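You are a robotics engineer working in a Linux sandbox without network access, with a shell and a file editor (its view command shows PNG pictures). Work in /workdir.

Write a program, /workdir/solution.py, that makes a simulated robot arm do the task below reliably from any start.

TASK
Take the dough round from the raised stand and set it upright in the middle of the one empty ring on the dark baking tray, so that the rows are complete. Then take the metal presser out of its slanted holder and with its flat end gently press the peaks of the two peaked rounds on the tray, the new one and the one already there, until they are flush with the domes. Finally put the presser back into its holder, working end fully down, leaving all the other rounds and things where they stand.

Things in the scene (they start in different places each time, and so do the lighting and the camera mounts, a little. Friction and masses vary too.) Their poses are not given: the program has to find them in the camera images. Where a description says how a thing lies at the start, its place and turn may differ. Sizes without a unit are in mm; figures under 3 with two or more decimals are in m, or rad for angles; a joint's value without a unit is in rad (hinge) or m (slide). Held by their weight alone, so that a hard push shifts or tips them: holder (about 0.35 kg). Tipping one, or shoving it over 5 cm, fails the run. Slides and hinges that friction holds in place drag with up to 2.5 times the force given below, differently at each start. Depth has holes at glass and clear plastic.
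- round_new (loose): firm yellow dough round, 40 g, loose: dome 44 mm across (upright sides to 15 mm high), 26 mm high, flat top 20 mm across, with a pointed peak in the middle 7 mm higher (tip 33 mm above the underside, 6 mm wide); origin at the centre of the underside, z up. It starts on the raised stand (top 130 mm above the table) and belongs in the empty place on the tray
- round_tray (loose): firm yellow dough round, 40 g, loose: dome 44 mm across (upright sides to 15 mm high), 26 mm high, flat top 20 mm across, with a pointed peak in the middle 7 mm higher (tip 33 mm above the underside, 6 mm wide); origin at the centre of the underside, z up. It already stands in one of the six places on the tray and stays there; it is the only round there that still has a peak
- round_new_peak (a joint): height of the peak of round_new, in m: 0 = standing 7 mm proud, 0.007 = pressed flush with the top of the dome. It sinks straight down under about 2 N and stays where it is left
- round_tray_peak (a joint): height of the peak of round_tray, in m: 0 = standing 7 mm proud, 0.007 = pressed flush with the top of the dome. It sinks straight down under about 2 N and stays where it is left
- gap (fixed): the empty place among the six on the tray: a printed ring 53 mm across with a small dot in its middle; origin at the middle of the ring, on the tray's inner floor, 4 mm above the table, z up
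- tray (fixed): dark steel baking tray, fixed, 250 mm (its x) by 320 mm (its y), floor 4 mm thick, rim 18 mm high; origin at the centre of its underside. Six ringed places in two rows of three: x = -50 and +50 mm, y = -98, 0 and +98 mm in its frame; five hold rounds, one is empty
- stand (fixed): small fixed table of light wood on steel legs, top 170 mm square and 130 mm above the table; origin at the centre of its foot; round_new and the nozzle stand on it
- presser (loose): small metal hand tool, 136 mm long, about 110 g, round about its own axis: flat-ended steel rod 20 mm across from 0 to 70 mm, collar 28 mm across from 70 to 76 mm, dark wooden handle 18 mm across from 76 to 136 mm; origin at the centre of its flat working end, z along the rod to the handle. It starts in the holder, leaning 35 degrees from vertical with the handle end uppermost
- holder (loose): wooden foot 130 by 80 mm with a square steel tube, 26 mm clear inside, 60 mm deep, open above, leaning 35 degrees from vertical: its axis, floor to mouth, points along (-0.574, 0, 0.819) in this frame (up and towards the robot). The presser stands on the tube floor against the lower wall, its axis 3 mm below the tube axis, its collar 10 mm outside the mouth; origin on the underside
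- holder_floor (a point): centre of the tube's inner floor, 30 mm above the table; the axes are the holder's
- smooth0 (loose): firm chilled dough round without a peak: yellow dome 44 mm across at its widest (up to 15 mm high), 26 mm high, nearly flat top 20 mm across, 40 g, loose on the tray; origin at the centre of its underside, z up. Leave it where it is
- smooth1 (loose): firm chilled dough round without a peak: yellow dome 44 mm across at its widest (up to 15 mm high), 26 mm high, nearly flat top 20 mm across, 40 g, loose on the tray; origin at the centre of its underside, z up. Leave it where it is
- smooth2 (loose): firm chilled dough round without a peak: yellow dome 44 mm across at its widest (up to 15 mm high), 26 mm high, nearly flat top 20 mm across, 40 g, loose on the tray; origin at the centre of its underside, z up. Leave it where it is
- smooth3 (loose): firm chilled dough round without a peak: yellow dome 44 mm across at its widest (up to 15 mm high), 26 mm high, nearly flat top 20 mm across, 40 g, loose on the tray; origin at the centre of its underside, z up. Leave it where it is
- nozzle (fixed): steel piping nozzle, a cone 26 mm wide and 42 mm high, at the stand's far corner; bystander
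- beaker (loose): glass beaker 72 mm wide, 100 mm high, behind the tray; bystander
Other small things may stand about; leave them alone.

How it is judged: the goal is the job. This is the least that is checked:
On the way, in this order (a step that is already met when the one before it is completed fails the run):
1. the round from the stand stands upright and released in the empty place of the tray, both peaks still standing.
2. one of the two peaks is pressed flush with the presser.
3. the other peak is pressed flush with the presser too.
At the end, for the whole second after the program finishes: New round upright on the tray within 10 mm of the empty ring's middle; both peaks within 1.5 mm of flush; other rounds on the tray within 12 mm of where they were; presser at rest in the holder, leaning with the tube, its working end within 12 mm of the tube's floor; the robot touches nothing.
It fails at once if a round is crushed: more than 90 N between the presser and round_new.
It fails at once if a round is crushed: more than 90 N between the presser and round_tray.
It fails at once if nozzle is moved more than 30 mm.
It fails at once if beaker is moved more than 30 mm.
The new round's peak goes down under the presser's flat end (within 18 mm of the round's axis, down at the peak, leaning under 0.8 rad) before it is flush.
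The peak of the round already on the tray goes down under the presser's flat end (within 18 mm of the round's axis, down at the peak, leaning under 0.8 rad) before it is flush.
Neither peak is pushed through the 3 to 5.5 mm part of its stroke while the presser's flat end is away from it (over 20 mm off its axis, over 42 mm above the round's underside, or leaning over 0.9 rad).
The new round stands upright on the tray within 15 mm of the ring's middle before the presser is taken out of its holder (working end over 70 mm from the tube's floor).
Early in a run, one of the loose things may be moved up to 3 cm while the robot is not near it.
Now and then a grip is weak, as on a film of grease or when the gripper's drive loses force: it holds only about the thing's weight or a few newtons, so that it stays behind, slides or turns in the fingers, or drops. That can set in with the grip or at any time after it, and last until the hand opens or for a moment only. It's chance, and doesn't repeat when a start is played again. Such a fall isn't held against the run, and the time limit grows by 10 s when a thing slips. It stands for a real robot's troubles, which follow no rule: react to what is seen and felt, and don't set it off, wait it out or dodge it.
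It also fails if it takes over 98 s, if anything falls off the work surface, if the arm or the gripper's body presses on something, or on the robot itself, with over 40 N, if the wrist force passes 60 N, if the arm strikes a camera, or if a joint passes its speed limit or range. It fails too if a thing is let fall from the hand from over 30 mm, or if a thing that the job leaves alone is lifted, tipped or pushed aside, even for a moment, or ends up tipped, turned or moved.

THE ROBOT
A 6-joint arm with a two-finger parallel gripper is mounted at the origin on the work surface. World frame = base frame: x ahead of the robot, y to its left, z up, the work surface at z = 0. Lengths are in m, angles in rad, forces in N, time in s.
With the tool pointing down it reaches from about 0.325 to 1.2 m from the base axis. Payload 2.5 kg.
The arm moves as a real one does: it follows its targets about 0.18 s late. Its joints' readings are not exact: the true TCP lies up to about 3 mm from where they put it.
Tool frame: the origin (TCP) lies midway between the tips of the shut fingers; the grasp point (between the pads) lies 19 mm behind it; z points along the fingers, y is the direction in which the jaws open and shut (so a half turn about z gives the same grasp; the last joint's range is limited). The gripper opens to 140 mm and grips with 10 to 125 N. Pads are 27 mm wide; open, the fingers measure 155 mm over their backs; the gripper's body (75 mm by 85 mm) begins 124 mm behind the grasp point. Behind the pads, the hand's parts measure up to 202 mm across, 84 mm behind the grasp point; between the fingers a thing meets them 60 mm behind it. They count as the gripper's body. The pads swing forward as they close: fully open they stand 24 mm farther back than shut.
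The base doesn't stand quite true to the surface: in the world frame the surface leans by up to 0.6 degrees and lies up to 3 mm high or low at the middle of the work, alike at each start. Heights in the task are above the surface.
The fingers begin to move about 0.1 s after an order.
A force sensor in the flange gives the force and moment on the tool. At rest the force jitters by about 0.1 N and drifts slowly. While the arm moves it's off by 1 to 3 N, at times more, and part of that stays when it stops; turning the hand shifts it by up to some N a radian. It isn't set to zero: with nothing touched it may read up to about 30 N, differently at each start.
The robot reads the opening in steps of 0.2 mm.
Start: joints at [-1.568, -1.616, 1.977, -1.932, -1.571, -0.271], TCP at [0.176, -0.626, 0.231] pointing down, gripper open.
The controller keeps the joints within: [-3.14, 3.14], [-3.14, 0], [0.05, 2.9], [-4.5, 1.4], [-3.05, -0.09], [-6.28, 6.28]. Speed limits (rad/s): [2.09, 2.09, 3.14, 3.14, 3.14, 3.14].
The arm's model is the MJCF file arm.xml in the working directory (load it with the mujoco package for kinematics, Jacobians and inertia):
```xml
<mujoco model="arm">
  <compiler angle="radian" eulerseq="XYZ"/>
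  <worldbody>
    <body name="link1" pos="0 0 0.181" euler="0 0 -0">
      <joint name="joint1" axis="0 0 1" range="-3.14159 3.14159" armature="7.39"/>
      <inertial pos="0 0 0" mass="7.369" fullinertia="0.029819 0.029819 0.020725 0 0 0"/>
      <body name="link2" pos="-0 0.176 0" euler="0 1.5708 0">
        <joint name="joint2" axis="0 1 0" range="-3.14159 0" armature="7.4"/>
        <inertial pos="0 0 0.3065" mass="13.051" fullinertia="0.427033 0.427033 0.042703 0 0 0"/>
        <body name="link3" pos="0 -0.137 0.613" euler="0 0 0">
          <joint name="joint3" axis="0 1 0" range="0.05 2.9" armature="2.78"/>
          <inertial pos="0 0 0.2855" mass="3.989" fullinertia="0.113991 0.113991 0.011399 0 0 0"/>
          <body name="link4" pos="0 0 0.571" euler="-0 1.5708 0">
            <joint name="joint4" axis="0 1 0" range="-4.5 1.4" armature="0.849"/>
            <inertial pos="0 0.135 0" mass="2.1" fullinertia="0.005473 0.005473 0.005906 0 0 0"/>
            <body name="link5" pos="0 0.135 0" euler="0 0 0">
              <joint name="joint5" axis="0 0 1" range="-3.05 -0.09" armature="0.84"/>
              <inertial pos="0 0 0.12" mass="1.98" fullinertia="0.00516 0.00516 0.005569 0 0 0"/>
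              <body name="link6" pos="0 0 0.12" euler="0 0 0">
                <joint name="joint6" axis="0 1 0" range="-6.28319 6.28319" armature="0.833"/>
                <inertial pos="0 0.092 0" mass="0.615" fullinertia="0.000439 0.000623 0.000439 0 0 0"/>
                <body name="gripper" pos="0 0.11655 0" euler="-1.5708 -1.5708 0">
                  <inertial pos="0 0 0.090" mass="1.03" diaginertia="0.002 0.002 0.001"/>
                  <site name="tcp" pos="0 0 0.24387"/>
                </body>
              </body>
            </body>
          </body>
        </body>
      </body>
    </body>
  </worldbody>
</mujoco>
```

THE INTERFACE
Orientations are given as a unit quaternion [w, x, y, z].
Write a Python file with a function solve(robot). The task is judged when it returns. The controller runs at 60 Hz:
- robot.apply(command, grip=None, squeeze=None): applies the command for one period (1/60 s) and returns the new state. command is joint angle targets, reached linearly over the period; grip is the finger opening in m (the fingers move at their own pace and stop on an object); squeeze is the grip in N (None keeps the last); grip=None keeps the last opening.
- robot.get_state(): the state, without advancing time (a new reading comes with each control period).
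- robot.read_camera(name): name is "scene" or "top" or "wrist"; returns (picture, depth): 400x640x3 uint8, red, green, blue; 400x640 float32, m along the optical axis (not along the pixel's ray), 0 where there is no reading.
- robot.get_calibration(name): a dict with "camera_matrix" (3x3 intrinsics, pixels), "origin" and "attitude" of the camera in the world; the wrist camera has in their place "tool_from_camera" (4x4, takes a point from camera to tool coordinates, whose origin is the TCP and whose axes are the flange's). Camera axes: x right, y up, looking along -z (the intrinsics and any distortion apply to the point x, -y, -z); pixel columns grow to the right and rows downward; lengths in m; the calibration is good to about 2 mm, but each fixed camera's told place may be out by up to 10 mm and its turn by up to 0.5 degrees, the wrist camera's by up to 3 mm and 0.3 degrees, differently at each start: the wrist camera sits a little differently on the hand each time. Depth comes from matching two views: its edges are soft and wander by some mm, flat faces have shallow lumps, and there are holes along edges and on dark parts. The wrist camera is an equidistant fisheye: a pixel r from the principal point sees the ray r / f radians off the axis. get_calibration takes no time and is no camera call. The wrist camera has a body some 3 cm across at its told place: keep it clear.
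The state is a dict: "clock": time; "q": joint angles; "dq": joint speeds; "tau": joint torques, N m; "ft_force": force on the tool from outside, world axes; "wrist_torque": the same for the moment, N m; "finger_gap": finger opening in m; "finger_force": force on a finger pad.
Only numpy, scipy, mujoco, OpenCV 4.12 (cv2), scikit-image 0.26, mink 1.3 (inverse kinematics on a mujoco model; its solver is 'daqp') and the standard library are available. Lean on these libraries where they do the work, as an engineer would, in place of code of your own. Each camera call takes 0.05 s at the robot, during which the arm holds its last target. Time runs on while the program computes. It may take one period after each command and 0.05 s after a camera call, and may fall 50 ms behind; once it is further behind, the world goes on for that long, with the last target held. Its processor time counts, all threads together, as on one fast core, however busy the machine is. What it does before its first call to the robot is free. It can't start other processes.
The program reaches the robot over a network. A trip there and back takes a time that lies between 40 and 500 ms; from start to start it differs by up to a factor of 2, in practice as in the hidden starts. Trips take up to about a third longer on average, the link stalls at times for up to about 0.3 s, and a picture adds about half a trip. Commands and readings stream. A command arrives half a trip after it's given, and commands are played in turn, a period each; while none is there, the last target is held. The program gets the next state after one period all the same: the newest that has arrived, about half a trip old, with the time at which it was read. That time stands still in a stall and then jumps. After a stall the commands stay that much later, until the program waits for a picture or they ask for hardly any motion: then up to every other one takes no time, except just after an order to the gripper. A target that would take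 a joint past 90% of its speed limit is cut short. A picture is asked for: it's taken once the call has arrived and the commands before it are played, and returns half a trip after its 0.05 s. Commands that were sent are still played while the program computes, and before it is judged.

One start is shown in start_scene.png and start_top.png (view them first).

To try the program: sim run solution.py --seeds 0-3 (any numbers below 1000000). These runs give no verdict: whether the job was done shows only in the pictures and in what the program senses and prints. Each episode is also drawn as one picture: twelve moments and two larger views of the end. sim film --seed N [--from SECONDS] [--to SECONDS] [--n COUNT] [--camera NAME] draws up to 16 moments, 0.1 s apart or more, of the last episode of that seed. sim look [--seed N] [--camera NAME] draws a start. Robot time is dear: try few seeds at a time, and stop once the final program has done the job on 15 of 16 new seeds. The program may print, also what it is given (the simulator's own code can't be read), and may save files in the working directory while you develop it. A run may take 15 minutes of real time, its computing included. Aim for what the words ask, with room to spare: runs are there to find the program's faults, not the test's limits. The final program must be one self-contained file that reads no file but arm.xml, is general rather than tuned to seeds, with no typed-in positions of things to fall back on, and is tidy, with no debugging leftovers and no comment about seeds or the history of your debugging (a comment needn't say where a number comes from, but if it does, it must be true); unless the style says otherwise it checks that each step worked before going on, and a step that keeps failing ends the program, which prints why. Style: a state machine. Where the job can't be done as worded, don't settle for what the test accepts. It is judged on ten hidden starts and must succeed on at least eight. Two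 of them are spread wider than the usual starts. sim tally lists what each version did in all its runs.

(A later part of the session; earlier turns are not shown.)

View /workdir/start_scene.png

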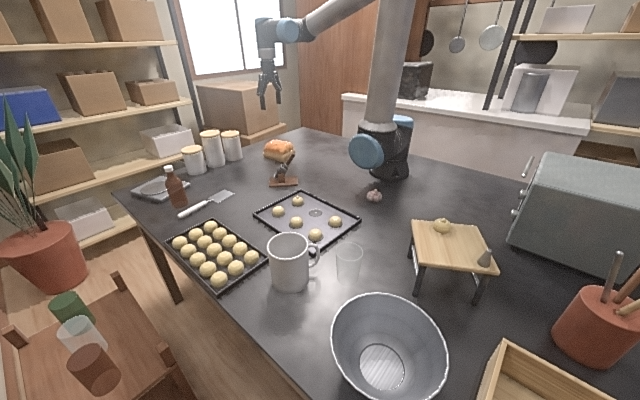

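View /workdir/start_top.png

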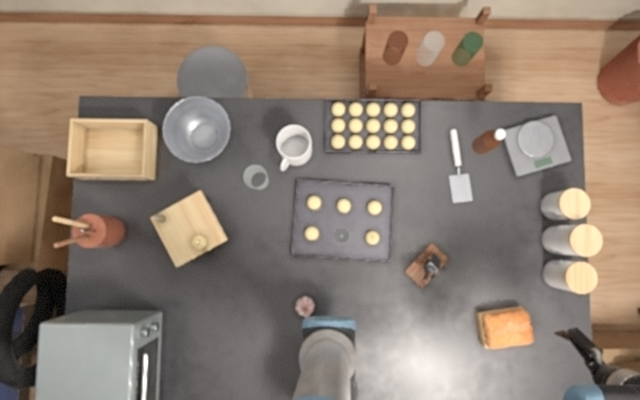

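```bash
cd /workdir; cat > solution.py <<'E'
"""Complete the tray of dough rounds, press the two peaks flush, put the presser back.

The top camera finds things roughly. Every grasp, placement and insertion is then aimed with
the wrist camera, by fitting the known shapes to its depth picture, and contacts are made
under watch of the wrist force. The job is the state machine in class Job.
"""
from collections import Counter, deque, namedtuple
from itertools import permutations

import cv2
import mink
import mujoco
import numpy as np
from scipy import ndimage
from scipy.interpolate import CubicSpline
from scipy.optimize import least_squares
from scipy.spatial.distance import cdist
from scipy.spatial.transform import Rotation, Slerp

UP = np.array([0.0, 0.0, 1.0])

# Robot
DT = 1 / 60
JOINT_SPEED = 0.6 * np.array([2.09, 2.09, 3.14, 3.14, 3.14, 3.14])
MAX_OPENING = 0.14
PAD_HALF_WIDTH = 0.0135
GRASP_DEPTH = 0.019
NEAREST_WRIST = 0.31            # distance of the wrist from the base axis
TRAVEL_HEIGHT = 0.24            # of the empty hand's TCP

# Rounds, tray and stand
ROUND_PROFILE = np.array([[0, 0], [0.022, 0], [0.022, 0.015], [0.0175, 0.0215], [0.010, 0.026],
                          [0, 0.026]])      # (radius, height)
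ROUND_WIDTH, ROUND_HEIGHT, ROUND_WAIST = 0.044, 0.026, 0.009
PEAK_HEIGHT = 0.007
RING_RADIUS = 0.0265
TRAY_PLACES = np.array([[x, y] for x in (-0.05, 0.05) for y in (-0.098, 0, 0.098)])
STAND_HEIGHT, STAND_WIDTH = 0.13, 0.17

# Presser and holder
PRESSER_PARTS = ((0, 0.070, 0.010), (0.070, 0.076, 0.014), (0.076, 0.136, 0.009))  # from, to, radius
HANDLE_WIDTH, HANDLE_MIDDLE = 0.018, 0.106
FOOT = np.array([0.130, 0.080, 0.012])
TUBE_LEAN = np.radians(35)
TUBE_FLOOR = np.array([0.025, 0, 0.030])    # from the middle of the foot's underside
TUBE_DEPTH, TUBE_HALF_WIDTH, TUBE_PLAY = 0.060, 0.017, 0.003

# Handling
ROUND_OPENING, ROUND_SQUEEZE = 0.070, 25
PRESSER_OPENING, PRESSER_SQUEEZE = 0.050, 70
PRESS_FORCE = 5.0               # well over the 2 N under which a peak sinks
PRESS_HOVER = 0.030
MAX_FAILURES = 4                # of any one state


class Trouble(Exception):
    """A step did not work. `then` is the state that deals with it; None repeats the step."""

    def __init__(self, why, then=None):
        super().__init__(why)
        self.then = then


# ---------------------------------------------------------------- geometry

def pose(rotation, position):
    result = np.eye(4)
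    result[:3, :3], result[:3, 3] = rotation, position
    return result


def shifted(frame, offset):
    return pose(frame[:3, :3], frame[:3, 3] + offset)


def to_world(frame, points):
    return points @ frame[:3, :3].T + frame[:3, 3]


def to_local(frame, points):
    return (points - frame[:3, 3]) @ frame[:3, :3]


def turn(yaw, pitch=0.0):
    return Rotation.from_euler("ZY", [yaw, pitch]).as_matrix()


def hand(yaw, lean=0.0):
    """Tool attitude: pointing down, camera towards `yaw`, wrist leaning that way by `lean`."""
    return turn(yaw, lean) @ np.diag([1.0, -1.0, -1.0])


def heading(vector):
    return float(np.arctan2(vector[1], vector[0]))


def wrap(angle):
    return (angle + np.pi) % (2 * np.pi) - np.pi


def angle_between(a, b):
    return float(np.arccos(np.clip(a @ b, -1, 1)))


def apart(a, b):
    """Horizontal distance."""
    return np.hypot(a[..., 0] - b[..., 0], a[..., 1] - b[..., 1])


def thin(points, count):
    return points[::max(1, len(points) // count)]


def box_distance(points, half_sizes):
    excess = np.abs(points) - half_sizes
    return np.linalg.norm(np.maximum(excess, 0), axis=-1) + np.minimum(excess.max(axis=-1), 0)


class Body(namedtuple("Body", "origin axis")):
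    """Pose of a thing that is round about its own axis."""

    def at(self, height):
        return self.origin + height * self.axis

    def polar(self, points):
        height = (points - self.origin) @ self.axis
        return np.linalg.norm(points - self.origin - height[:, None] * self.axis, axis=1), height

    def moved_by(self, frame):
        return Body(to_world(frame, self.origin), frame[:3, :3] @ self.axis)

    def seen_from(self, frame):
        return self.moved_by(np.linalg.inv(frame))

    @property
    def tilt(self):
        return angle_between(self.axis, UP)


def round_distance(body, points):
    """Signed distance to a round's surface, not counting its peak."""
    edges = np.diff(ROUND_PROFILE, axis=0)
    normals = edges[:, ::-1] * [1, -1] / np.linalg.norm(edges, axis=1, keepdims=True)
    radius, height = body.polar(points)
    offsets = (normals * ROUND_PROFILE[:-1]).sum(axis=1)
    distance = (np.c_[radius, height] @ normals.T - offsets).max(axis=1)
    on_peak = (radius < 0.007) & (np.abs(height - ROUND_HEIGHT - 0.003) < 0.006)
    return np.where(on_peak, 0, distance)


def round_bottom(body):
    """Height of a round's lowest point."""
    radius, height = ROUND_PROFILE.T
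    return body.origin[2] + (height * body.axis[2] - radius * np.sin(body.tilt)).min()


def presser_distance(body, points):
    radius, height = body.polar(points)
    return np.min([box_distance(np.c_[radius, height - (a + b) / 2], [r, (b - a) / 2])
                   for a, b, r in PRESSER_PARTS], axis=0)


def tube_frame(holder):
    """Origin on the tube's floor, z towards its mouth, x towards its upper wall."""
    return holder @ pose(turn(0, -TUBE_LEAN), TUBE_FLOOR)


def tube_distance(holder, points):
    local = to_local(tube_frame(holder), points) - [0, 0, TUBE_DEPTH / 2 - 0.002]
    return box_distance(local, [TUBE_HALF_WIDTH, TUBE_HALF_WIDTH, TUBE_DEPTH / 2 + 0.002])


def part_of_holder(holder, points):
    local = to_local(holder, points)
    foot = box_distance(local - [0, 0, FOOT[2] / 2], FOOT / 2)
    support = box_distance(local - [0.010, 0, 0.030], [0.020, 0.024, 0.028])
    return np.minimum(np.minimum(foot, support), tube_distance(holder, points)) < 0.003


def seated_presser(holder):
    return Body(np.array([-TUBE_PLAY, 0, 0]), UP).moved_by(tube_frame(holder))


def pad_setback(opening):
    return 0.024 * (opening / MAX_OPENING) ** 2


def fingertip_bottom(tool, opening):
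    """Height of the fingertips' lowest corner."""
    corners = np.array([[x, 0, -pad_setback(opening)] for x in (-PAD_HALF_WIDTH, PAD_HALF_WIDTH)])
    return to_world(tool, corners)[:, 2].min()


def hand_clearance(tool, opening, points):
    """Distance from the hand, and the space behind it, to the nearest of the points."""
    if not len(points):
        return np.inf
    local = to_local(tool, points)
    parts = ((0, 0.014, opening / 2 + 0.009, 0),            # x, half x, half y, front z: fingers
             (0, 0.020, opening / 2 + 0.031, -0.065),       # links
             (0, 0.038, 0.066, -0.140),                     # body
             (0.072, 0.020, 0.020, -0.200))                 # camera
    return min(box_distance(local - [x, 0, front - 0.3], [half_x, half_y, 0.3]).min()
               for x, half_x, half_y, front in parts)


# ---------------------------------------------------------------- pictures

class View:
    """A picture with a point in the world for each pixel."""

    def __init__(self, picture, depth, rays, camera, edge_step):
        self.origin = camera[:3, 3]
        self.rays = rays @ camera[:3, :3].T.astype(np.float32)
        self.points = self.origin.astype(np.float32) + self.rays * depth[..., None]
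        self.valid = depth > 0
        window = np.ones((3, 3), np.uint8)
        step = cv2.dilate(depth, window) - cv2.erode(np.where(self.valid, depth, 9), window)
        self.solid = self.valid & (step < edge_step)     # without the smear along edges
        red, green, blue = cv2.split(cv2.blur(picture, (3, 3)).astype(np.float32))
        self.grey = picture.mean(axis=2, dtype=np.float32)
        self.yellow = (green > 1.2 * blue) & (green > 0.77 * red) & (green > 70)
        self.brown = (red > 1.3 * blue) & (green < 0.82 * red)

    def surface(self, region):
        """Fit the dominant, nearly level plane in a region; returns its height as a function."""
        points = thin(self.points[region & self.solid], 3000).astype(float)
        if len(points) < 50:
            raise Trouble("no surface in sight where one should be")
        design, z = np.c_[points[:, :2], np.ones(len(points))], points[:, 2]
        plane = np.array([0, 0, np.median(z)])
        for share in (80, 60, 50, 50, 50, 70):
            error = np.abs(design @ plane - z)
            close = error <= np.percentile(error, share)
            plane = np.linalg.lstsq(design[close], z[close], rcond=None)[0]
        return lambda p: p[..., 0] * plane[0] + p[..., 1] * plane[1] + plane[2]

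    def table_near(self, centre, radius):
        return self.surface((apart(self.points, centre) < radius) & (np.abs(self.points[..., 2]) < 0.012))

    def blobs(self, mask, least):
        """The points of each connected patch of at least `least` pixels."""
        labels, _ = ndimage.label(mask)
        for label, box in enumerate(ndimage.find_objects(labels), 1):
            patch = labels[box] == label
            if patch.sum() >= least:
                yield self.points[box][patch].astype(float)


def pinhole_rays(matrix, shape):
    rows, columns = np.indices(shape, dtype=np.float32)
    x, y = (columns - matrix[0, 2]) / matrix[0, 0], (rows - matrix[1, 2]) / matrix[1, 1]
    return np.dstack([x, -y, -np.ones(shape)]).astype(np.float32)


class WristCamera:
    def __init__(self, calibration):
        self.matrix = np.array(calibration["camera_matrix"])
        self.mount = np.array(calibration["tool_from_camera"])
        self.rays = pinhole_rays(self.matrix, (400, 640))
        angle = np.maximum(np.hypot(self.rays[..., 0], self.rays[..., 1]), 1e-6)
        self.rays[..., :2] *= (np.tan(angle) / angle)[..., None]

    def view(self, picture, depth, tool):
        view = View(picture, depth, self.rays, tool @ self.mount, 0.007)
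        view.tool = tool
        view.in_tool = to_local(tool.astype(np.float32), view.points)
        x, y, z = np.moveaxis(view.in_tool, -1, 0)
        view.beyond_hand = (z > 0.006) | (np.abs(x) > 0.045) | (np.abs(y) > 0.11)
        view.beyond_hand &= depth > 0.12
        return view

    def align_with_fingers(self, picture, depth):
        """Correct the camera's place from how it sees the inner and front faces of the open pads."""
        view = self.view(picture, depth, np.eye(4))
        points = view.points[view.solid]
        points = points[(np.abs(points[:, 2] + 0.06) < 0.02) & (np.abs(points[:, 0]) < 0.025)]
        pads = [points[np.abs(points[:, 1] - side * MAX_OPENING / 2) < 0.012] for side in (-1, 1)]
        faces = [pad[np.abs(pad[:, 0]) < 0.008] for pad in pads]
        if min(map(len, faces)) < 30:
            raise Trouble("the wrist camera does not see the open fingers")
        middle = np.mean([np.median(face[:, 1]) for face in faces])
        front = np.percentile(np.vstack(pads)[:, 0], 88)
        self.mount[:2, 3] -= np.clip([front - PAD_HALF_WIDTH, middle], -0.004, 0.004)

    def sample(self, view, points):
        """Grey values at the given points of the world."""
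        x, y, z = np.moveaxis(to_local(view.tool @ self.mount, points), -1, 0)
        across = np.maximum(np.hypot(x, y), 1e-9)
        scale = np.arctan2(across, -z) / across
        columns = self.matrix[0, 2] + self.matrix[0, 0] * x * scale
        rows = self.matrix[1, 2] - self.matrix[1, 1] * y * scale
        return ndimage.map_coordinates(view.grey, [rows, columns], order=1)


def outline(points):
    """Centre, length, width and long-side heading of the smallest rectangle around the points."""
    centre, (a, b), degrees = cv2.minAreaRect(np.float32(points[:, :2] * 1000))
    return np.array(centre) / 1000, max(a, b) / 1000, min(a, b) / 1000, np.radians(degrees + 90 * (b > a))


def find_foot(view, height):
    """Centre and long-side heading of the holder's wooden foot, or None."""
    best, best_error = None, 0.03
    wood = view.brown & view.valid & (height > -0.005) & (height < 0.025)
    tall = view.points[view.valid & (height > 0.05) & (height < 0.10)]
    for blob in view.blobs(ndimage.binary_closing(wood) & wood, 150):
        centre, length, width, yaw = outline(blob)
        error = abs(length - FOOT[0]) + abs(width - FOOT[1])
        if error < best_error and (apart(tall, centre) < 0.03).sum() > 10:
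            best, best_error = (centre, yaw), error
    return best


def fit_tray(rounds):
    """Fit the pattern of six places to the rounds; returns the places, with the empty one first."""
    rounds = rounds[(cdist(rounds, rounds) < 0.075).sum(axis=1) <= 2]       # not the packed ones
    best, best_cost = None, 0.06
    for a, b in permutations(rounds, 2):
        for i, j in ((0, 1), (1, 2), (0, 2), (0, 4), (0, 5)):
            step = TRAY_PLACES[j] - TRAY_PLACES[i]
            if abs(apart(a, b) - np.linalg.norm(step)) < 0.015:
                places = a + (TRAY_PLACES - TRAY_PLACES[i]) @ turn(heading(b - a) - heading(step))[:2, :2].T
                misses = cdist(places, rounds).min(axis=1)
                cost = np.sort(misses)[:5].sum()
                if cost < best_cost and misses.max() > 0.05:
                    best, best_cost = places[np.argsort(-misses)], cost
    if best is None:
        raise Trouble("no tray with five rounds and an empty place in sight")
    return best


class Survey:
    """Rough places of everything, from the top camera."""

    def __init__(self, picture, depth, calibration):
        attitude = Rotation.from_quat(calibration["attitude"], scalar_first=True).as_matrix()
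        rays = pinhole_rays(np.array(calibration["camera_matrix"]), depth.shape)
        view = View(picture, cv2.medianBlur(depth, 3), rays, pose(attitude, calibration["origin"]), 0.04)
        points = view.points
        in_reach = view.valid & (np.hypot(points[..., 0], points[..., 1]) < 1.1)
        table = view.surface(in_reach & (np.abs(points[..., 2]) < 0.04))
        height = np.where(in_reach, points[..., 2] - table(points), -1)
        points[..., 2] = height

        dough = view.blobs(view.yellow & (height > 0.010) & (height < 0.05), 50)
        self.rounds = np.array([blob.mean(axis=0)[:2] for blob in dough if outline(blob)[1] < 0.07])
        if len(self.rounds) < 5:
            raise Trouble("too few rounds in sight")
        self.places = fit_tray(self.rounds)
        self.stand, self.new_round = self.find_stand(view, height)
        self.holder = self.find_holder(view, height)

        holes = ndimage.binary_opening(~view.valid, np.ones((3, 3)))        # glass, taken as 0.1 m high
        rays = view.rays[holes]
        glass = view.origin + rays * ((0.1 - view.origin[2]) / rays[:, 2:])
        things = np.vstack([points[view.solid & (height > 0.012) & (height < 0.35)], glass])
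        loose = (apart(things, self.holder[:3, 3]) < 0.08) | (apart(things, self.new_round) < 0.035)
        self.things = things[~loose & (np.hypot(things[:, 0], things[:, 1]) < 1.1)][::2]
        self.bare_table = thin(points[view.solid & (np.abs(height) < 0.006)], 1500).astype(float)

    @staticmethod
    def find_stand(view, height):
        level = ndimage.binary_opening((height > STAND_HEIGHT - 0.014) & (height < 0.19), np.ones((7, 7)))
        for blob in view.blobs(level, 1000):
            centre, length, width, _ = outline(blob)
            top = np.median(blob[:, 2])
            if abs(length - STAND_WIDTH) + abs(width - STAND_WIDTH) < 0.05 and abs(top - STAND_HEIGHT) < 0.015:
                raised = level & (height > top + 0.013) & (apart(view.points, centre) < 0.12)
                largest = max(view.blobs(raised, 60), key=len, default=None)
                if largest is not None:
                    return centre, np.r_[largest.mean(axis=0)[:2], STAND_HEIGHT]
        raise Trouble("no stand with a round on it in sight")

    @staticmethod
    def find_holder(view, height):
        foot = find_foot(view, height)
        if foot is None:
            raise Trouble("no holder in sight")
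        centre, yaw = foot
        handle = view.points[(height > 0.10) & (height < 0.16) & (apart(view.points, centre) < 0.08)]
        if not len(handle):
            raise Trouble("no presser in the holder")
        if np.cos(heading(centre - handle[:, :2].mean(axis=0)) - yaw) < 0:
            yaw += np.pi
        return pose(turn(yaw), np.r_[centre, 0])


def fit_body(distance, guess, points, pivot, moves=np.eye(3), turns=None):
    """Fit a shape to points, shifting it along `moves` and turning it about `turns` at `pivot`."""
    if turns is None:
        turns = np.linalg.svd(guess.axis[None])[2][1:]

    def body(p):
        axis = Rotation.from_rotvec(20 * p[len(moves):] @ turns).apply(guess.axis)
        return Body(guess.at(pivot) + p[:len(moves)] @ moves - pivot * axis, axis)

    p = np.zeros(len(moves) + len(turns))
    for scale in (0.004, 0.001):
        p = least_squares(lambda p: distance(body(p), points), p, loss="cauchy", f_scale=scale,
                          x_scale=0.01, max_nfev=15, ftol=1e-4).x
    return body(p)


def support(distance, body, points):
    """How many of the points lie on the shape's surface."""
    return int((np.abs(distance(body, points)) < 0.0015).sum())


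def fit_round(points, any_way_up=False):
    """Pose of the round that the points lie on, or None if they are no round."""
    sample = thin(points, 300)
    middle = np.r_[outline(points)[0], np.percentile(points[:, 2], 70)]
    best = fit_body(round_distance, Body(middle - 0.025 * UP, UP), sample, 0.012, turns=np.zeros((0, 3)))
    if any_way_up and support(round_distance, best, sample) < 0.85 * len(sample):
        axes = [UP, -UP] + [turn(yaw)[:, 0] for yaw in np.arange(6) * np.pi / 3]
        fits = [fit_body(round_distance, Body(middle - 0.017 * UP - 0.012 * axis, axis), sample, 0.012)
                for axis in axes]
        best = max([best] + fits, key=lambda fit: support(round_distance, fit, sample))
    return best if support(round_distance, best, sample) > 0.7 * len(sample) else None


def dough_patches(view, stand):
    """Points of each yellow thing of a round's size in a wrist view."""
    z = view.points[..., 2]
    mask = view.yellow & view.solid & view.beyond_hand & (z > 0) & (z < 0.19)
    stand_top = view.solid & (apart(view.points, stand) < 0.125) & (np.abs(z - STAND_HEIGHT) < 0.012)
    if stand_top.sum() > 500:
        mask &= np.abs(z - view.surface(stand_top)(view.points)) > 0.005
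    return [blob for blob in view.blobs(mask, 150) if 0.03 < outline(blob)[1] < 0.06]


def peak_height(body, points):
    """How far a round's peak stands above its flat top."""
    radius, height = body.polar(points)
    tip, flat = height[radius < 0.004], height[(radius > 0.007) & (radius < 0.011)]
    if min(len(tip), len(flat)) < 5:
        raise Trouble("the top of a round is hidden")
    return float(np.percentile(tip, 70) - np.median(flat))


def find_ring(view, camera, guess, floor):
    """Middle of the printed ring near `guess`: where edges face the middle all round."""
    cell = 0.0005
    steps = np.arange(-100, 101) * cell
    grid = guess + np.dstack(np.meshgrid(steps, steps))
    patch = camera.sample(view, np.dstack([grid, floor(grid)]))
    down, right = (ndimage.gaussian_filter(patch, 1.2, order=order) for order in ((1, 0), (0, 1)))
    strength = right ** 2 + down ** 2
    field = np.dstack([right ** 2 - down ** 2, 2 * right * down]) / (strength + 4 * np.median(strength))[..., None]
    x, y = np.meshgrid(steps[40:-40], steps[40:-40])
    band = np.exp(-0.5 * ((np.hypot(x, y) - RING_RADIUS) / 0.0012) ** 2)
    twice = 2 * np.arctan2(y, x)
    template = np.dstack([np.cos(twice), np.sin(twice)]) * (band / band.sum())[..., None]
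    score = cv2.matchTemplate(np.float32(field), np.float32(template), cv2.TM_CCORR)
    _, best, _, (column, row) = cv2.minMaxLoc(score)
    if best < 0.2:
        raise Trouble("no ring at the empty place")
    middle = grid[row + 60, column + 60]
    return np.r_[middle, floor(middle)]


def fit_holder(view, guess):
    """Pose of the holder in a wrist view from above, from its foot's outline and its tube."""
    table = view.table_near(guess[:3, 3], 0.14)
    height = view.points[..., 2] - table(view.points)
    near = view.valid & (apart(view.points, guess[:3, 3]) < 0.14)
    p = np.r_[guess[:2, 3], heading(guess[:3, 0])]
    foot = find_foot(view, np.where(near, height, -1))
    if foot is not None:
        p = np.r_[foot[0], p[2] + wrap(2 * (foot[1] - p[2])) / 2]

    def frame(p):
        return pose(turn(p[2]), np.r_[p[:2], table(p)])

    def off_outline(p, points):
        return box_distance(to_local(frame(p), points)[:, :2], FOOT[:2] / 2)

    slope = near & (np.abs(height - FOOT[2] / 2) < 0.002)
    edge = view.points[slope] + view.rays[slope] * ((FOOT[2] - height[slope]) / view.rays[slope][:, 2])[:, None]
    upper = view.points[near & view.solid & (height > 0.045) & (height < 0.085)]
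    for gate in (0.015, 0.003):
        rim = thin(edge[np.abs(off_outline(p, edge)) < gate], 400)
        x, y, z = to_local(tube_frame(frame(p)), upper).T
        wall = thin(upper[(np.abs(x - TUBE_HALF_WIDTH) < gate) & (np.abs(y) < 0.011) & (z > 0.008) & (z < 0.05)], 200)
        if len(rim) < 100:
            raise Trouble("the holder is not in sight")
        p = least_squares(lambda p: np.r_[off_outline(p, rim), tube_distance(frame(p), wall)], p,
                          loss="cauchy", f_scale=gate / 3, x_scale=[0.01, 0.01, 0.2], ftol=1e-4).x
    return frame(p)


def find_presser(view, holder):
    """Pose of the presser, in the holder or anywhere else in a wrist view, or None."""
    height = view.points[..., 2] - view.table_near(view.origin, 0.25)(view.points)
    mask = view.solid & view.beyond_hand & (height > 0.008) & (height < 0.17)
    mask[mask] = ~part_of_holder(holder, view.points[mask])
    cloud = view.points[mask & ~view.yellow].astype(float)

    def best_of(guesses):
        best, most = None, 250
        for guess in guesses:
            points = cloud[presser_distance(guess, cloud) < 0.012]
            if len(points) > most:
                fit = fit_body(presser_distance, guess, thin(points, 400), HANDLE_MIDDLE)
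                count = support(presser_distance, fit, points)
                if count > max(most, 0.6 * (presser_distance(fit, points) < 0.004).sum()):
                    best, most = fit, count
        return best

    def guesses_from_handles():
        for blob in view.blobs(mask & view.brown, 100):
            _, length, width, _ = outline(blob)
            if length < 0.075 and width < 0.026:
                middle = blob.mean(axis=0)
                axis = np.linalg.svd(blob - middle, full_matrices=False)[2][0]
                for sense in (axis, -axis):
                    yield Body(middle - 0.006 * UP - HANDLE_MIDDLE * sense, sense)
                top = blob[blob[:, 2] > blob[:, 2].max() - 0.004].mean(axis=0)
                yield Body(top - PRESSER_PARTS[-1][1] * UP, UP)

    return best_of(g for g in [seated_presser(holder), *guesses_from_handles()] if g.origin[2] > -0.02)


def presser_in_hand(view, expected, holder):
    """Pose of the held presser in the tool frame. The pads keep it in the tool's x-z plane."""
    x, y, z = np.moveaxis(view.in_tool, -1, 0)
    mask = view.solid & ~view.yellow & (np.abs(y) < 0.006) & (z > -0.07) & (np.hypot(x, z) < 0.14)
    mask &= view.points[..., 2] > 0.02
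    mask[mask] = ~part_of_holder(holder, view.points[mask])
    points = view.in_tool[mask].astype(float)
    if len(points) < 150:
        return None
    sample = thin(points, 400)

    def fit(guess):
        return fit_body(presser_distance, guess, sample, HANDLE_MIDDLE, np.eye(3)[::2], np.eye(3)[1:2])

    def count(body):
        return support(presser_distance, body, sample)

    best = fit(expected)
    if count(best) < 0.85 * len(sample):
        axes = [-turn(0, angle)[:, 2] for angle in np.radians(np.arange(-20, 91, 5))]
        guesses = [Body(np.array([side, 0, -GRASP_DEPTH]) - along * axis, axis) for axis in axes
                   for along in np.arange(0.085, 0.15, 0.008) for side in (-0.006, 0, 0.006)]
        guesses.sort(key=lambda g: np.minimum(np.abs(presser_distance(g, sample[::4])), 0.005).sum())
        best = max([best] + [fit(guess) for guess in guesses[:4]], key=count)
    return best if count(best) > 0.6 * len(sample) else None


def round_in_hand(view, expected):
    """Pose of the held round in the tool frame, or None."""
    x, y, z = np.moveaxis(view.in_tool, -1, 0)
    mask = view.solid & view.yellow & (np.abs(y) < 0.017) & (np.hypot(x, z + 0.008) < 0.04)
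    points = thin(view.in_tool[mask].astype(float), 400)
    if len(points) < 100:
        return None
    fit = fit_body(round_distance, expected, points, ROUND_WAIST, np.eye(3)[::2], np.eye(3)[1:2])
    return fit if support(round_distance, fit, points) > 0.7 * len(points) else None


# ---------------------------------------------------------------- the arm

class Arm:
    """Smooth tool motions, force-watched approaches and the gripper."""

    def __init__(self, robot):
        self.robot = robot
        model = mujoco.MjModel.from_xml_path("arm.xml")
        self.limits = model.jnt_range + [0.05, -0.05]
        self.configuration = mink.Configuration(model)
        self.task = mink.FrameTask("tcp", "site", position_cost=1.0, orientation_cost=1.0)
        self.camera = WristCamera(robot.get_calibration("wrist"))
        self.state = robot.get_state()
        self.command = np.array(self.state["q"])
        self.forces = deque([self.state["ft_force"]], maxlen=5)
        self.opening, self.squeeze = MAX_OPENING, ROUND_SQUEEZE
        self.load = None        # while something is held: its width and the state to go to if it is lost

    def forward(self, q):
        self.configuration.update(q)
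        return self.configuration.get_transform_frame_to_world("tcp", "site").as_matrix()

    def inverse(self, tool, q):
        self.configuration.update(q)
        self.task.set_target(mink.SE3.from_matrix(tool))
        for _ in range(12):
            step = mink.solve_ik(self.configuration, [self.task], 1.0, "daqp", damping=1e-8)
            self.configuration.integrate_inplace(step, 1.0)
            if np.abs(step).max() < 1e-3:
                return self.configuration.q.copy()
        raise Trouble("a pose is out of reach")

    @property
    def target(self):
        return self.forward(self.command)

    @property
    def tool(self):
        return self.forward(self.state["q"])

    @property
    def force(self):
        return np.mean(self.forces, axis=0)

    @staticmethod
    def can_reach(tool):
        wrist = to_world(tool, np.array([0, 0, -0.36]))
        return NEAREST_WRIST < np.hypot(wrist[0], wrist[1]) < 1.1

    def step(self, command):
        self.command = command
        self.state = self.robot.apply(command, grip=self.opening, squeeze=self.squeeze)
        self.forces.append(self.state["ft_force"])

    def lost_load(self):
        return self.load is not None and self.state["finger_gap"] < 0.4 * self.load[0]

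    def check_load(self):
        if self.lost_load():
            then, self.load = self.load[1], None
            raise Trouble("the thing slipped out of the fingers", then)

    def settle(self):
        """Hold the target until the readings show the arm at rest there."""
        for _ in range(90):
            if np.abs(self.state["q"] - self.command).max() < 6e-4 and np.abs(self.state["dq"]).max() < 0.008:
                break
            self.step(self.command)
        self.check_load()

    def line(self, q, goal, speed):
        """Joint path for a straight move, as a spline over 0..1, and the time it should take."""
        start = self.forward(q)
        attitudes = Rotation.from_matrix([start[:3, :3], goal[:3, :3]])
        shift, angle = goal[:3, 3] - start[:3, 3], (attitudes[0].inv() * attitudes[1]).magnitude()
        length = np.linalg.norm(shift)
        shares = np.linspace(0, 1, 3 + int(length / 0.08 + angle / 0.3))
        knots = [q]
        for share, attitude in zip(shares[1:], Slerp([0, 1], attitudes)(shares[1:])):
            knots.append(self.inverse(pose(attitude.as_matrix(), start[:3, 3] + share * shift), knots[-1]))
        if np.any(knots < self.limits[:, 0]) or np.any(knots > self.limits[:, 1]):
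            raise Trouble("a move would run a joint to its limit")
        spline = CubicSpline(shares, np.array(knots) - q)
        joint_time = 1.875 * (np.abs(spline(shares, 1)) / JOINT_SPEED).max()
        return spline, max(0.3, joint_time, length / speed, np.sqrt(1.2 * length / speed))

    def move(self, *goals, speed=0.4):
        """Move through the goals in straight lines, rounding the corners; brakes if the load is lost."""
        legs, q, begin = [], self.command, 0.0
        for goal in goals:
            spline, duration = self.line(q, goal, speed)
            if legs:
                begin -= 0.4 * min(duration, legs[-1][2])
            legs.append((spline, begin, duration))
            q, begin = q + spline(1.0), begin + duration
        start, time, rate = self.command, 0.0, 1.0
        while time < begin and rate > 0:
            rate -= 0.05 * self.lost_load()
            time += rate * DT
            shares = [np.clip((time - first) / duration, 0, 1) for _, first, duration in legs]
            self.step(start + sum(leg[0](s ** 3 * (10 - 15 * s + 6 * s * s)) for leg, s in zip(legs, shares)))
        self.check_load()

    def travel(self, goal, height, speed=0.4):
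        """Rise to `height`, cross over and come down to the goal."""
        start = self.target
        if apart(start[:3, 3], goal[:3, 3]) < 0.03:
            height = max(start[2, 3], goal[2, 3])
        over = [shifted(end, (height - end[2, 3]) * UP) for end in (start, goal) if end[2, 3] < height - 0.005]
        self.move(*over, goal, speed=speed)

    def creep(self, direction, distance, limit, lead):
        """Advance until the force against the motion passes `limit`; returns whether it did.

        The target never runs more than `lead` ahead of the last reading, which bounds
        the overshoot however late the readings come.
        """
        self.settle()
        start, origin, rest = self.target, self.tool[:3, 3], self.force
        sent = 0.0
        for _ in range(int(60 * (2 + distance / lead))):
            done = (self.tool[:3, 3] - origin) @ direction
            if (self.force - rest) @ -direction > limit:
                self.step(self.inverse(shifted(start, done * direction), self.command))
                return True
            if done > distance - 0.0003:
                return False
            sent = max(sent, min(sent + 3 * lead * DT, done + lead, distance))
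            self.step(self.inverse(shifted(start, sent * direction), self.command))
            self.check_load()
        return True

    def close_on(self, width, squeeze, if_lost):
        self.settle()
        self.opening, self.squeeze = 0.0, squeeze
        gaps = deque(maxlen=10)
        for _ in range(150):
            self.step(self.command)
            gaps.append(self.state["finger_gap"])
            if len(gaps) == gaps.maxlen and np.ptp(gaps) < 0.0005 and gaps[-1] < width + 0.008:
                break
        if abs(gaps[-1] - width) > 0.006:
            self.release(width + 0.026)
            raise Trouble(f"the fingers closed to {1000 * gaps[-1]:.0f} mm, not {1000 * width:.0f}", if_lost)
        self.load = width, if_lost

    def release(self, opening):
        self.load, self.opening = None, opening
        for _ in range(120):
            if abs(self.state["finger_gap"] - opening) < 0.003:
                break
            self.step(self.command)

    def look(self, align=False):
        self.settle()
        picture, depth = self.robot.read_camera("wrist")
        self.state = self.robot.get_state()
        if align:
            self.camera.align_with_fingers(picture, depth)
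        return self.camera.view(picture, depth, self.tool)


# ---------------------------------------------------------------- the job

class Job:
    """Each state is a method that returns the next state, or raises Trouble."""

    def __init__(self, robot):
        self.robot, self.arm = robot, Arm(robot)
        self.scene = None           # the Survey
        self.ring = None            # middle of the empty place
        self.tray_view = None       # tool pose that shows the whole tray
        self.others = None          # places of the rounds that are to stay
        self.holder = None
        self.found = None           # the thing to grasp next, and the view that showed it
        self.held = None            # pose of the held thing in the tool frame
        self.peaks = []             # rounds still to be pressed
        self.last_seen = None       # where to look for the thing to grasp

    def run(self):
        state, failures = self.survey, Counter()
        while state is not None:
            try:
                state = state()
            except Trouble as trouble:
                name = state.__name__
                failures[name] += 1
                self.say(f"{name}: {trouble}")
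                if failures[name] >= MAX_FAILURES:
                    self.say(f"giving up: {name} failed {MAX_FAILURES} times")
                    return
                state = trouble.then or state
        self.say("done")

    def say(self, text):
        print(f"{self.arm.state['clock']:5.1f} s  {text}")

    # Helpers

    def obstacles(self, around, above):
        things = self.scene.things
        return things[(apart(things, around) < 0.35) & (things[:, 2] > max(above, 0.045))]

    def obstacles_in(self, view, distance, body, above):
        """What the hand must avoid while it grasps `body`."""
        points = view.points[view.solid & view.beyond_hand]
        points = thin(points[(points[:, 2] > above) & (apart(points, body.origin) < 0.2)], 2000)
        return np.vstack([points[distance(body, points) > 0.008], self.obstacles(body.origin, above)])

    def clearest(self, tools, opening, obstacles):
        """Of the reachable tool poses, one with room around the hand and little turning to do."""
        now = self.arm.target
        obstacles = thin(obstacles, 1500)

        def merit(tool):
            turning = Rotation.from_matrix(now[:3, :3].T @ tool[:3, :3]).magnitude()
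            winding = abs(wrap(heading(tool[:3, 0]) - heading(tool[:3, 3])))
            return min(hand_clearance(tool, opening, obstacles), 0.035) - 0.003 * (turning + winding)

        tools = [tool for tool in tools if self.arm.can_reach(tool)]
        if not tools:
            raise Trouble("the place is out of reach")
        return max(tools, key=merit)

    def yaws(self):
        return heading(self.arm.target[:3, 0]) + np.radians(np.arange(-180, 180, 15))

    def look_down_on(self, place, yaw, height, camera_ahead=0.0):
        """Bring the camera of the empty hand over a place and take a picture."""
        back = (self.arm.camera.mount[0, 3] - camera_ahead) * turn(yaw)[:, 0]
        position = np.r_[place[:2] - back[:2], height]
        position[:2] *= max(1, (NEAREST_WRIST + 0.03) / np.hypot(*position[:2]))
        self.arm.travel(pose(hand(yaw), position), max(height, TRAVEL_HEIGHT))
        return self.arm.look()

    def search_places(self):
        """Where a dropped thing may lie: under the hand, on the tray or along the ways to it."""
        tray, holder, stand = self.scene.places.mean(axis=0), self.holder[:2, 3], self.scene.stand
        places = [tray, holder, stand, (tray + holder) / 2, (tray + stand) / 2]
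        return sorted(places, key=lambda place: apart(place, self.last_seen))[:4]

    def stray_round(self, view):
        """The round in the view that is none of those that are to stay, or None."""
        patches = [patch for patch in dough_patches(view, self.scene.stand)
                   if patch[:, 2].mean() > 0.1 or apart(self.others, patch.mean(axis=0)).min() > 0.033]
        for patch in sorted(patches, key=lambda patch: apart(patch.mean(axis=0), self.last_seen))[:2]:
            body = fit_round(patch, any_way_up=True)
            if body is not None:
                return body
        return None

    def round_near(self, view, place):
        """The upright round at a place and the height of its peak."""
        for patch in dough_patches(view, self.scene.stand):
            if apart(patch.mean(axis=0), place) < 0.04:
                body = fit_round(patch)
                if body is not None:
                    return body, peak_height(body, patch)
        raise Trouble("a round is not standing where it was")

    def tool_for(self, point, position, yaw, lean):
        """Tool pose that puts a point of the tool frame at a position."""
        attitude = hand(yaw, lean)
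        return pose(attitude, position - attitude @ point)

    def held_angle(self):
        """Angle between the held thing's axis and the tool's."""
        return np.arctan2(-self.held.axis[0], -self.held.axis[2])

    def presser_tool(self, tip, yaw, tilt=0.0):
        return self.tool_for(self.held.origin, tip, yaw, self.held_angle() - tilt)

    def carry_presser(self, goal):
        """Carry the presser to a tool pose, over the holder unless it stays above the tray."""
        tips = [to_world(tool, self.held.origin) for tool in (self.arm.target, goal)]
        on_tray = all(apart(self.scene.places, tip).min() < 0.05 and tip[2] < 0.08 for tip in tips)
        tip_height = 0.065 if on_tray else 0.125
        self.arm.travel(goal, tip_height + np.linalg.norm(self.held.origin), speed=0.3)
        self.last_seen = tips[1]

    def presser_slipped(self, view):
        """Measure the presser in the hand anew; returns whether it has moved there."""
        seen = presser_in_hand(view, self.held, self.holder)
        if seen is None:
            raise Trouble("the presser cannot be made out in the hand")
        slid = np.linalg.norm(seen.at(HANDLE_MIDDLE) - self.held.at(HANDLE_MIDDLE))
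        turned = angle_between(seen.axis, self.held.axis)
        self.held = seen
        return slid > 0.004 or turned > np.radians(4)

    def aim_presser(self, goal):
        """Bring the presser to the tool pose `goal()` and look, making sure that the grip holds."""
        for _ in range(2):
            if not np.radians(10) < self.held_angle() < np.radians(70):
                break
            self.carry_presser(goal())
            view = self.arm.look()
            if not self.presser_slipped(view):
                return view
            self.say("the presser has moved in the hand")
        raise Trouble("the presser is not held well", self.stand_presser)

    # States: the round

    def survey(self):
        picture, depth = self.robot.read_camera("top")
        self.scene = Survey(picture, depth, self.robot.get_calibration("top"))
        self.holder, self.last_seen = self.scene.holder, self.scene.new_round
        return self.inspect_tray

    def inspect_tray(self):
        places = self.scene.places
        middle = places.mean(axis=0)
        yaw = outline(places)[3] + np.pi / 2
        yaw = heading(middle) + wrap(2 * (yaw - heading(middle))) / 2
        self.tray_view = self.tool_for(self.arm.camera.mount[:3, 3] * [1, 0, 0], np.r_[middle, 0.15], yaw, 0)
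        self.arm.travel(self.tray_view, TRAVEL_HEIGHT, speed=0.5)
        view = self.arm.look(align=True)

        seen = np.array([outline(patch)[0] for patch in dough_patches(view, self.scene.stand)]).reshape(-1, 2)
        seen = seen[apart(seen, middle) < 0.18]
        if len(seen) < 5:
            raise Trouble("the tray's five rounds are not in sight")
        self.scene.places = fit_tray(seen)
        floor = view.surface(apart(view.points, middle) < 0.11)
        self.ring = find_ring(view, self.arm.camera, self.scene.places[0], floor)

        error = self.scene.places.mean(axis=0) - middle          # of the top camera
        for rough in (self.scene.things, self.scene.rounds, self.scene.stand, self.last_seen, self.holder[:3, 3]):
            rough[..., :2] += error
        self.others = np.vstack([seen, self.scene.rounds[apart(self.scene.rounds, middle) > 0.18]])
        return self.find_round

    def find_round(self):
        place = self.last_seen
        self.arm.opening = ROUND_OPENING
        above = self.obstacles(place, place[2] + 0.02)
        yaw = heading(self.clearest([pose(hand(yaw), place) for yaw in self.yaws()], ROUND_OPENING, above)[:3, 0])
        view = self.look_down_on(place, yaw, 0.22, camera_ahead=0.04)
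        body = self.stray_round(view)
        for place in self.search_places() if body is None else ():
            view = self.look_down_on(place, heading(place), TRAVEL_HEIGHT)
            body = self.stray_round(view)
            if body is not None:
                self.last_seen = body.origin
                return self.find_round
        if body is None:
            raise Trouble("the new round is nowhere in sight")
        self.found, self.last_seen = (body, view), body.origin
        return self.grasp_round

    def grasp_round(self):
        body, view = self.found
        waist, ground = body.at(ROUND_WAIST), round_bottom(body)
        point = np.array([0, 0, -0.005 - pad_setback(ROUND_WIDTH)])
        if body.tilt < np.radians(12):
            attitudes = [(yaw, 0) for yaw in self.yaws()]
        else:                       # tipped over: lean one way now and the other way to set it down
            lean = min(body.tilt / 2, np.radians(50))
            attitudes = [(heading(body.axis), lean), (heading(-body.axis), -lean)]
        tool = self.clearest([self.tool_for(point, waist, *attitude) for attitude in attitudes],
                             ROUND_OPENING, self.obstacles_in(view, round_distance, body, ground + 0.007))
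        tool = shifted(tool, max(0, ground + 0.004 - fingertip_bottom(tool, ROUND_WIDTH)) * UP)

        self.arm.move(shifted(tool, 0.05 * UP), shifted(tool, 0.008 * UP), speed=0.25)
        if self.arm.creep(-UP, 0.008, limit=6, lead=0.004):
            self.arm.move(shifted(self.arm.target, 0.003 * UP))
        self.arm.close_on(ROUND_WIDTH, ROUND_SQUEEZE, self.after_dropping_round)
        held = body.seen_from(self.arm.target)
        self.held = Body(held.origin * [1, 0, 1], held.axis)
        self.arm.move(shifted(self.arm.target, 0.02 * UP), speed=0.1)
        seen = round_in_hand(self.arm.look(), self.held)
        if seen is None or np.linalg.norm(seen.at(ROUND_WAIST) - self.held.at(ROUND_WAIST)) > 0.004:
            self.arm.move(shifted(tool, 0.004 * UP), speed=0.1)
            self.arm.release(ROUND_OPENING)
            raise Trouble("the round did not come up with the hand", self.find_round)
        return self.place_round

    def after_dropping_round(self):
        self.arm.release(ROUND_OPENING)
        below = self.arm.tool[:3, 3]
        self.last_seen = np.r_[below[:2], STAND_HEIGHT * (apart(below, self.scene.stand) < 0.1)]
        return self.find_round

    def placing_tool(self, yaw):
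        """Tool pose that rests the held round in the ring, as upright as the hand can lean."""
        lean = np.clip(self.held_angle(), -np.radians(50), np.radians(50))
        tool = self.tool_for(self.held.at(ROUND_WAIST), self.ring, yaw, lean * (abs(lean) > np.radians(6)))
        lowest = min(round_bottom(self.held.moved_by(tool)), fingertip_bottom(tool, ROUND_WIDTH) - 0.002)
        return shifted(tool, (self.ring[2] - lowest) * UP)

    def place_round(self):
        tool = self.clearest([self.placing_tool(yaw) for yaw in self.yaws()], ROUND_OPENING,
                             self.obstacles(self.ring, 0))
        self.arm.travel(shifted(tool, 0.025 * UP), max(0.195, self.arm.target[2, 3]), speed=0.25)
        self.held = round_in_hand(self.arm.look(), self.held) or self.held
        tool = self.placing_tool(heading(tool[:3, 0]))
        self.arm.move(shifted(tool, 0.004 * UP), speed=0.15)
        self.arm.creep(-UP, 0.005, limit=2, lead=0.0015)
        self.arm.release(ROUND_OPENING)
        self.last_seen = self.ring
        return self.check_tray

    def check_tray(self):
        self.arm.move(shifted(self.arm.target, (0.15 - self.arm.target[2, 3]) * UP), self.tray_view)
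        view = self.arm.look()
        new = self.stray_round(view)
        if new is None or new.tilt > np.radians(12) or apart(new.origin, self.ring) > 0.005:
            raise Trouble("the round is not upright in the middle of the ring", self.find_round)
        rounds = [self.round_near(view, place) for place in self.scene.places[1:]]
        old, peak = max(rounds, key=lambda found: found[1])
        if peak < 0.002:
            raise Trouble("none of the tray's rounds shows a peak")
        self.say(f"round set {1000 * apart(new.origin, self.ring):.1f} mm from the ring's middle")
        self.peaks = sorted([new, old], key=lambda body: -apart(body.origin, self.holder[:3, 3]))
        self.last_seen = None
        return self.find_presser

    # States: the presser

    def look_at_holder(self):
        view = self.look_down_on(self.holder[:3, 3], heading(self.holder[:3, 0]), 0.19)
        before, self.holder = self.holder, fit_holder(view, self.holder)
        if apart(before[:3, 3], self.holder[:3, 3]) > 0.015:
            return self.look_at_holder()
        return view

    def find_presser(self):
        self.arm.opening = PRESSER_OPENING
        if self.last_seen is None:
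            view = self.look_at_holder()
            self.last_seen = self.holder[:3, 3]
        else:
            view = self.look_down_on(self.last_seen, heading(self.last_seen), 0.19)
        body = find_presser(view, self.holder)
        for place in self.search_places() if body is None else ():
            body = find_presser(self.look_down_on(place, heading(place), TRAVEL_HEIGHT), self.holder)
            if body is not None:
                self.last_seen = body.at(HANDLE_MIDDLE)
                return self.find_presser
        if body is None:
            raise Trouble("the presser is nowhere in sight")
        self.found = body, view
        return self.grasp_presser

    def in_tube(self, body):
        x, y, z = to_local(tube_frame(self.holder), body.origin)
        return max(abs(x), abs(y)) < TUBE_HALF_WIDTH and -0.01 < z < TUBE_DEPTH

    def grasp_presser(self):
        body, view = self.found
        in_tube = self.in_tube(body)
        if in_tube:
            attitudes = [(heading(self.holder[:3, 0]), 0)]
        elif body.tilt < np.radians(8):
            attitudes = [(yaw, TUBE_LEAN) for yaw in self.yaws()]
        else:
            lean = max(TUBE_LEAN - body.tilt, -TUBE_LEAN)
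            attitudes = [(heading(-body.axis), lean + change) for change in np.radians([0, -10, 10])]
        handle = body.at(HANDLE_MIDDLE)
        ground = view.surface((apart(view.points, handle) < 0.12) & (view.points[..., 2] < 0.012))(handle)
        tools = [self.tool_for(np.array([0, 0, -GRASP_DEPTH]), handle, *attitude) for attitude in attitudes]
        tools = [shifted(tool, tool[:3, 2] * min(0, fingertip_bottom(tool, 0) - ground - 0.005) / -tool[2, 2])
                 for tool in tools]
        tool = self.clearest(tools, PRESSER_OPENING, self.obstacles_in(view, presser_distance, body, ground + 0.008))

        along = tool[:3, 2]
        self.arm.move(shifted(tool, -0.06 * along), shifted(tool, -0.006 * along), speed=0.25)
        if self.arm.creep(along, 0.006, limit=6, lead=0.004):
            self.arm.move(shifted(self.arm.target, -0.003 * along))
        self.arm.close_on(HANDLE_WIDTH, PRESSER_SQUEEZE, self.after_dropping_presser)
        tool = self.arm.target
        held = body.seen_from(tool)
        self.held = Body(held.origin * [1, 0, 1], held.axis * [1, 0, 1] / np.linalg.norm(held.axis[::2]))

        tube = tube_frame(self.holder)
        out, free = (tube[:3, 2], 0.002 * tube[:3, 0]) if in_tube else (UP, 0)
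        self.arm.move(shifted(tool, free + 0.025 * out), speed=0.08)
        if self.presser_slipped(self.arm.look()):
            tip = to_world(self.arm.target, self.held.origin)
            self.arm.creep(-out, np.clip((tip - body.origin) @ out, 0.001, 0.025), limit=4, lead=0.004)
            self.arm.release(PRESSER_OPENING)
            raise Trouble("the presser did not come up with the hand", self.after_dropping_presser)
        if in_tube:
            self.arm.move(shifted(tool, free + (TUBE_DEPTH + 0.015) * out), speed=0.15)
        return self.press_peak if self.peaks else self.return_presser

    def after_dropping_presser(self):
        self.arm.release(PRESSER_OPENING)
        tool = self.arm.target
        self.arm.move(shifted(tool, -0.05 * tool[:3, 2]), speed=0.2)
        self.last_seen = None if apart(tool[:3, 3], self.holder[:3, 3]) < 0.12 else tool[:3, 3]
        return self.find_presser

    def press_peak(self):
        def hover(yaw):
            return self.presser_tool(self.peaks[0].at(ROUND_HEIGHT + PRESS_HOVER), yaw)

        place = self.peaks[0].origin
        lowered = [shifted(hover(yaw), -PRESS_HOVER * UP) for yaw in self.yaws()]
        yaw = heading(self.clearest(lowered, HANDLE_WIDTH, self.obstacles(place, 0))[:3, 0])
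        view = self.aim_presser(lambda: hover(yaw))
        self.peaks[0], before = self.round_near(view, place)
        top = self.peaks[0].at(ROUND_HEIGHT)

        self.arm.move(self.presser_tool(top + (PEAK_HEIGHT + 0.003) * UP, yaw), speed=0.1)
        met = self.arm.creep(-UP, PEAK_HEIGHT + 0.008, PRESS_FORCE, lead=0.001)
        self.arm.move(hover(yaw), speed=0.1)
        view = self.arm.look()
        self.peaks[0], after = self.round_near(view, place)
        if self.presser_slipped(view):
            raise Trouble("the presser gave way in the hand", self.stand_presser)
        if not met or after > 0.0015:
            raise Trouble("the peak is not flush yet")
        self.say(f"peak pressed from {1000 * before:.1f} to {1000 * after:.1f} mm")
        self.peaks.pop(0)
        return self.press_peak if self.peaks else self.return_presser

    def stand_presser(self):
        """Stand a badly held presser on a free spot of the table, to grasp it afresh."""
        here = to_world(self.arm.target, self.held.origin)
        spots = self.scene.bare_table
        spots = spots[(np.abs(np.hypot(spots[:, 0], spots[:, 1]) - 0.58) < 0.16) & (apart(spots, here) < 0.4)]
        taken = np.vstack([thin(self.scene.things, 3000)[:, :2], self.scene.places])
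        room = np.minimum(cdist(spots[:, :2], taken).min(axis=1), apart(spots, self.holder[:3, 3]) - 0.07)
        spot = spots[np.argmax(np.minimum(room, 0.08) - 0.1 * apart(spots, here))] * [1, 1, 0]
        yaw = heading(spot)
        for _ in range(2):
            self.carry_presser(self.presser_tool(spot + 0.04 * UP, yaw))
            view = self.arm.look()
            if not self.presser_slipped(view):
                break
        spot[2] = view.table_near(spot, 0.06)(spot)
        self.arm.move(self.presser_tool(spot + 0.005 * UP, yaw), speed=0.1)
        self.arm.creep(-UP, 0.008, limit=3, lead=0.0015)
        return self.after_dropping_presser

    def return_presser(self):
        def on_axis(depth, offset=0.0):
            tip = to_world(tube_frame(self.holder), np.array([offset, 0, depth]))
            return self.presser_tool(tip, heading(self.holder[:3, 0]), TUBE_LEAN)

        view = self.aim_presser(lambda: on_axis(TUBE_DEPTH + 0.015))
        self.holder = fit_holder(view, self.holder)
        inward = -tube_frame(self.holder)[:3, 2]
        self.arm.move(on_axis(TUBE_DEPTH + 0.005), speed=0.08)
        if self.arm.creep(inward, 0.012, limit=3, lead=0.002) or self.arm.creep(inward, 0.049, limit=6, lead=0.012):
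            self.arm.move(shifted(self.arm.target, -inward * 0.01), on_axis(TUBE_DEPTH + 0.015), speed=0.08)
            raise Trouble("the presser caught on the tube")
        self.arm.move(on_axis(0.004, -0.0015))
        self.arm.creep(inward, 0.004, limit=2, lead=0.0015)
        self.arm.release(PRESSER_OPENING)
        return self.check_holder

    def check_holder(self):
        tool = self.arm.target
        self.arm.move(shifted(tool, -0.06 * tool[:3, 2]), speed=0.2)
        body = find_presser(self.look_at_holder(), self.holder)
        seat = seated_presser(self.holder)
        if body is None or np.linalg.norm(body.origin - seat.origin) > 0.008:
            self.last_seen = None
            raise Trouble("the presser is not seated in the holder", self.find_presser)
        self.say(f"presser back, {1000 * (body.origin - seat.origin) @ seat.axis:.1f} mm above the tube's floor")
        return None


def solve(robot):
    Job(robot).run()
E
cat > t0.py <<'E'
import pickle,glob,time,numpy as np
from solution import *
np.set_printoptions(precision=4,suppress=True)
for f in sorted(glob.glob('data/c0_*')):
    d=pickle.load(open(f,'rb'));t=time.process_time();s=Survey(*d['top']);print(time.process_time()-t,s.places[0],s.stand,s.new_round,s.holder[:2,3],heading(s.holder[:,0]),len(s.things),len(s.rounds))
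    c=WristCamera(d['wrist'][2]);m=c.mount.copy();c.align_with_fingers(*d['wrist'][:2]);print((c.mount-m)[:3,3])
d=pickle.load(open('data/c1.pkl','rb'));s=Survey(*d['top']);c=WristCamera(d['cal'])
for n,im,z,T,Tc,st in d['pics']:
    if st['finger_gap']>.139:
        m=c.mount.copy();c.align_with_fingers(im,z);print('al',(c.mount-m)[:3,3])
    t=time.process_time();v=c.view(im,z,T);print(n,time.process_time()-t)
    if n[0]=='h':
        H=fit_holder(v,s.holder);b=find_presser(v,H);print(H[:3,3],heading(H[:,0]),b.seen_from(tube_frame(H)),time.process_time()-t)
        P=to_local(tube_frame(H),v.points[v.solid]);k=(abs(P[:,0]-.017)<.004)&(abs(P[:,1])<.011)&(P[:,2]>.01)&(P[:,2]<.05);print('wall',np.median(P[k,0]),k.sum())
    else:
        for p in dough_patches(v,s.stand):
            b=fit_round(p)
            if b is not None and n!='t3' and p[:,0].mean()<.7:
                try:print(b.origin,round(peak_height(b,p),4),len(p),round(support(round_distance,b,p)/len(p),2))
                except Trouble as e:print(e)
        if n[0]=='t':
            fl=v.surface(apart(v.points,s.places.mean(0))<.11);print('ring',find_ring(v,c,s.places[0],fl))
E
OMP_NUM_THREADS=1 python t0.py
```

```text
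0.10927627099999992 [0.5213 0.0481] [0.4962 0.4397] [0.4559 0.4568 0.13  ] [ 0.4788 -0.2951] -0.9171348888276346 18935 17
[-0.0005  0.0007  0.    ]
0.09003082600000001 [0.4287 0.1577] [0.4104 0.3726] [0.4479 0.3355 0.13  ] [ 0.3978 -0.4502] -0.35225179001092793 18240 12
[ 0.0004 -0.0018  0.    ]
0.074851542 [ 0.4844 -0.0846] [0.5191 0.2363] [0.5253 0.24   0.13  ] [ 0.4359 -0.3884] -0.6403421038284212 19808 14
[ 0.0001 -0.0022  0.    ]
al [-0.0005  0.0007  0.    ]
h1 0.01871018999999996
[ 0.4848 -0.3086 -0.0025] -0.947995502794433 Body(origin=array([-0.0028,  0.0036, -0.001 ]), axis=array([ 0.0009, -0.0365,  0.9993])) 0.16402867499999996
wall 0.017133737410127227 296
h2 0.03222105999999991
[ 0.4854 -0.3086 -0.0029] -0.9382628231928221 Body(origin=array([-0.0032,  0.0014, -0.0006]), axis=array([ 0.0046, -0.0146,  0.9999])) 0.215585857
wall 0.017067967338826123 417
al [-0.0001  0.      0.    ]
h3 0.02375420000000017
[ 0.485  -0.308  -0.0028] -0.9293516112171972 Body(origin=array([-0.004 , -0.0005, -0.0008]), axis=array([0.0167, 0.0038, 0.9999])) 0.28487107600000017
wall 0.0171989660408864 222
al [-0. -0.  0.]
t1 0.019897515000000254
[ 0.5362 -0.0651  0.0011] 0.0006 844 0.96
[0.5188 0.1313 0.0036] 0.0003 800 0.96
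[ 0.4381 -0.0745  0.0023] 0.007 734 0.94
[0.428  0.02   0.0036] 0.0009 758 0.97
the top of a round is hidden
ring [0.5008 0.0681 0.3876]
al [ 0.0001 -0.      0.    ]
t2 0.022393803999999573
[ 0.5361 -0.0652  0.001 ] 0.0006 1501 0.98
[0.5186 0.1306 0.0032] 0.0005 1259 0.97
[ 0.4383 -0.0754  0.0024] 0.0069 1251 0.97
[0.4284 0.0199 0.0033] 0.0004 1312 0.99
ring [0.5338 0.0281 0.0418]
al [-0.0001  0.      0.    ]
t3 0.019389453999999695
ring [0.5273 0.0321 0.0035]
al [0.0002 0.0001 0.    ]
s1 0.026092860999999967
[0.4607 0.4443 0.1308] 0.0067 1214 0.97
[0.5185 0.1309 0.0035] 0.0011 291 0.89
s2 0.021595887999999785
[0.4608 0.4444 0.1306] 0.0065 1416 0.98
[0.5184 0.1297 0.0039] 0.0012 395 0.92
the top of a round is hidden
[ 0.5366 -0.0665  0.0019] 0.0009 210 0.81
/workdir/solution.py:450: RuntimeWarning: invalid value encountered in divide
  field = np.dstack([right ** 2 - down ** 2, 2 * right * down]) / (strength + 4 * np.median(strength))[..., None]
```

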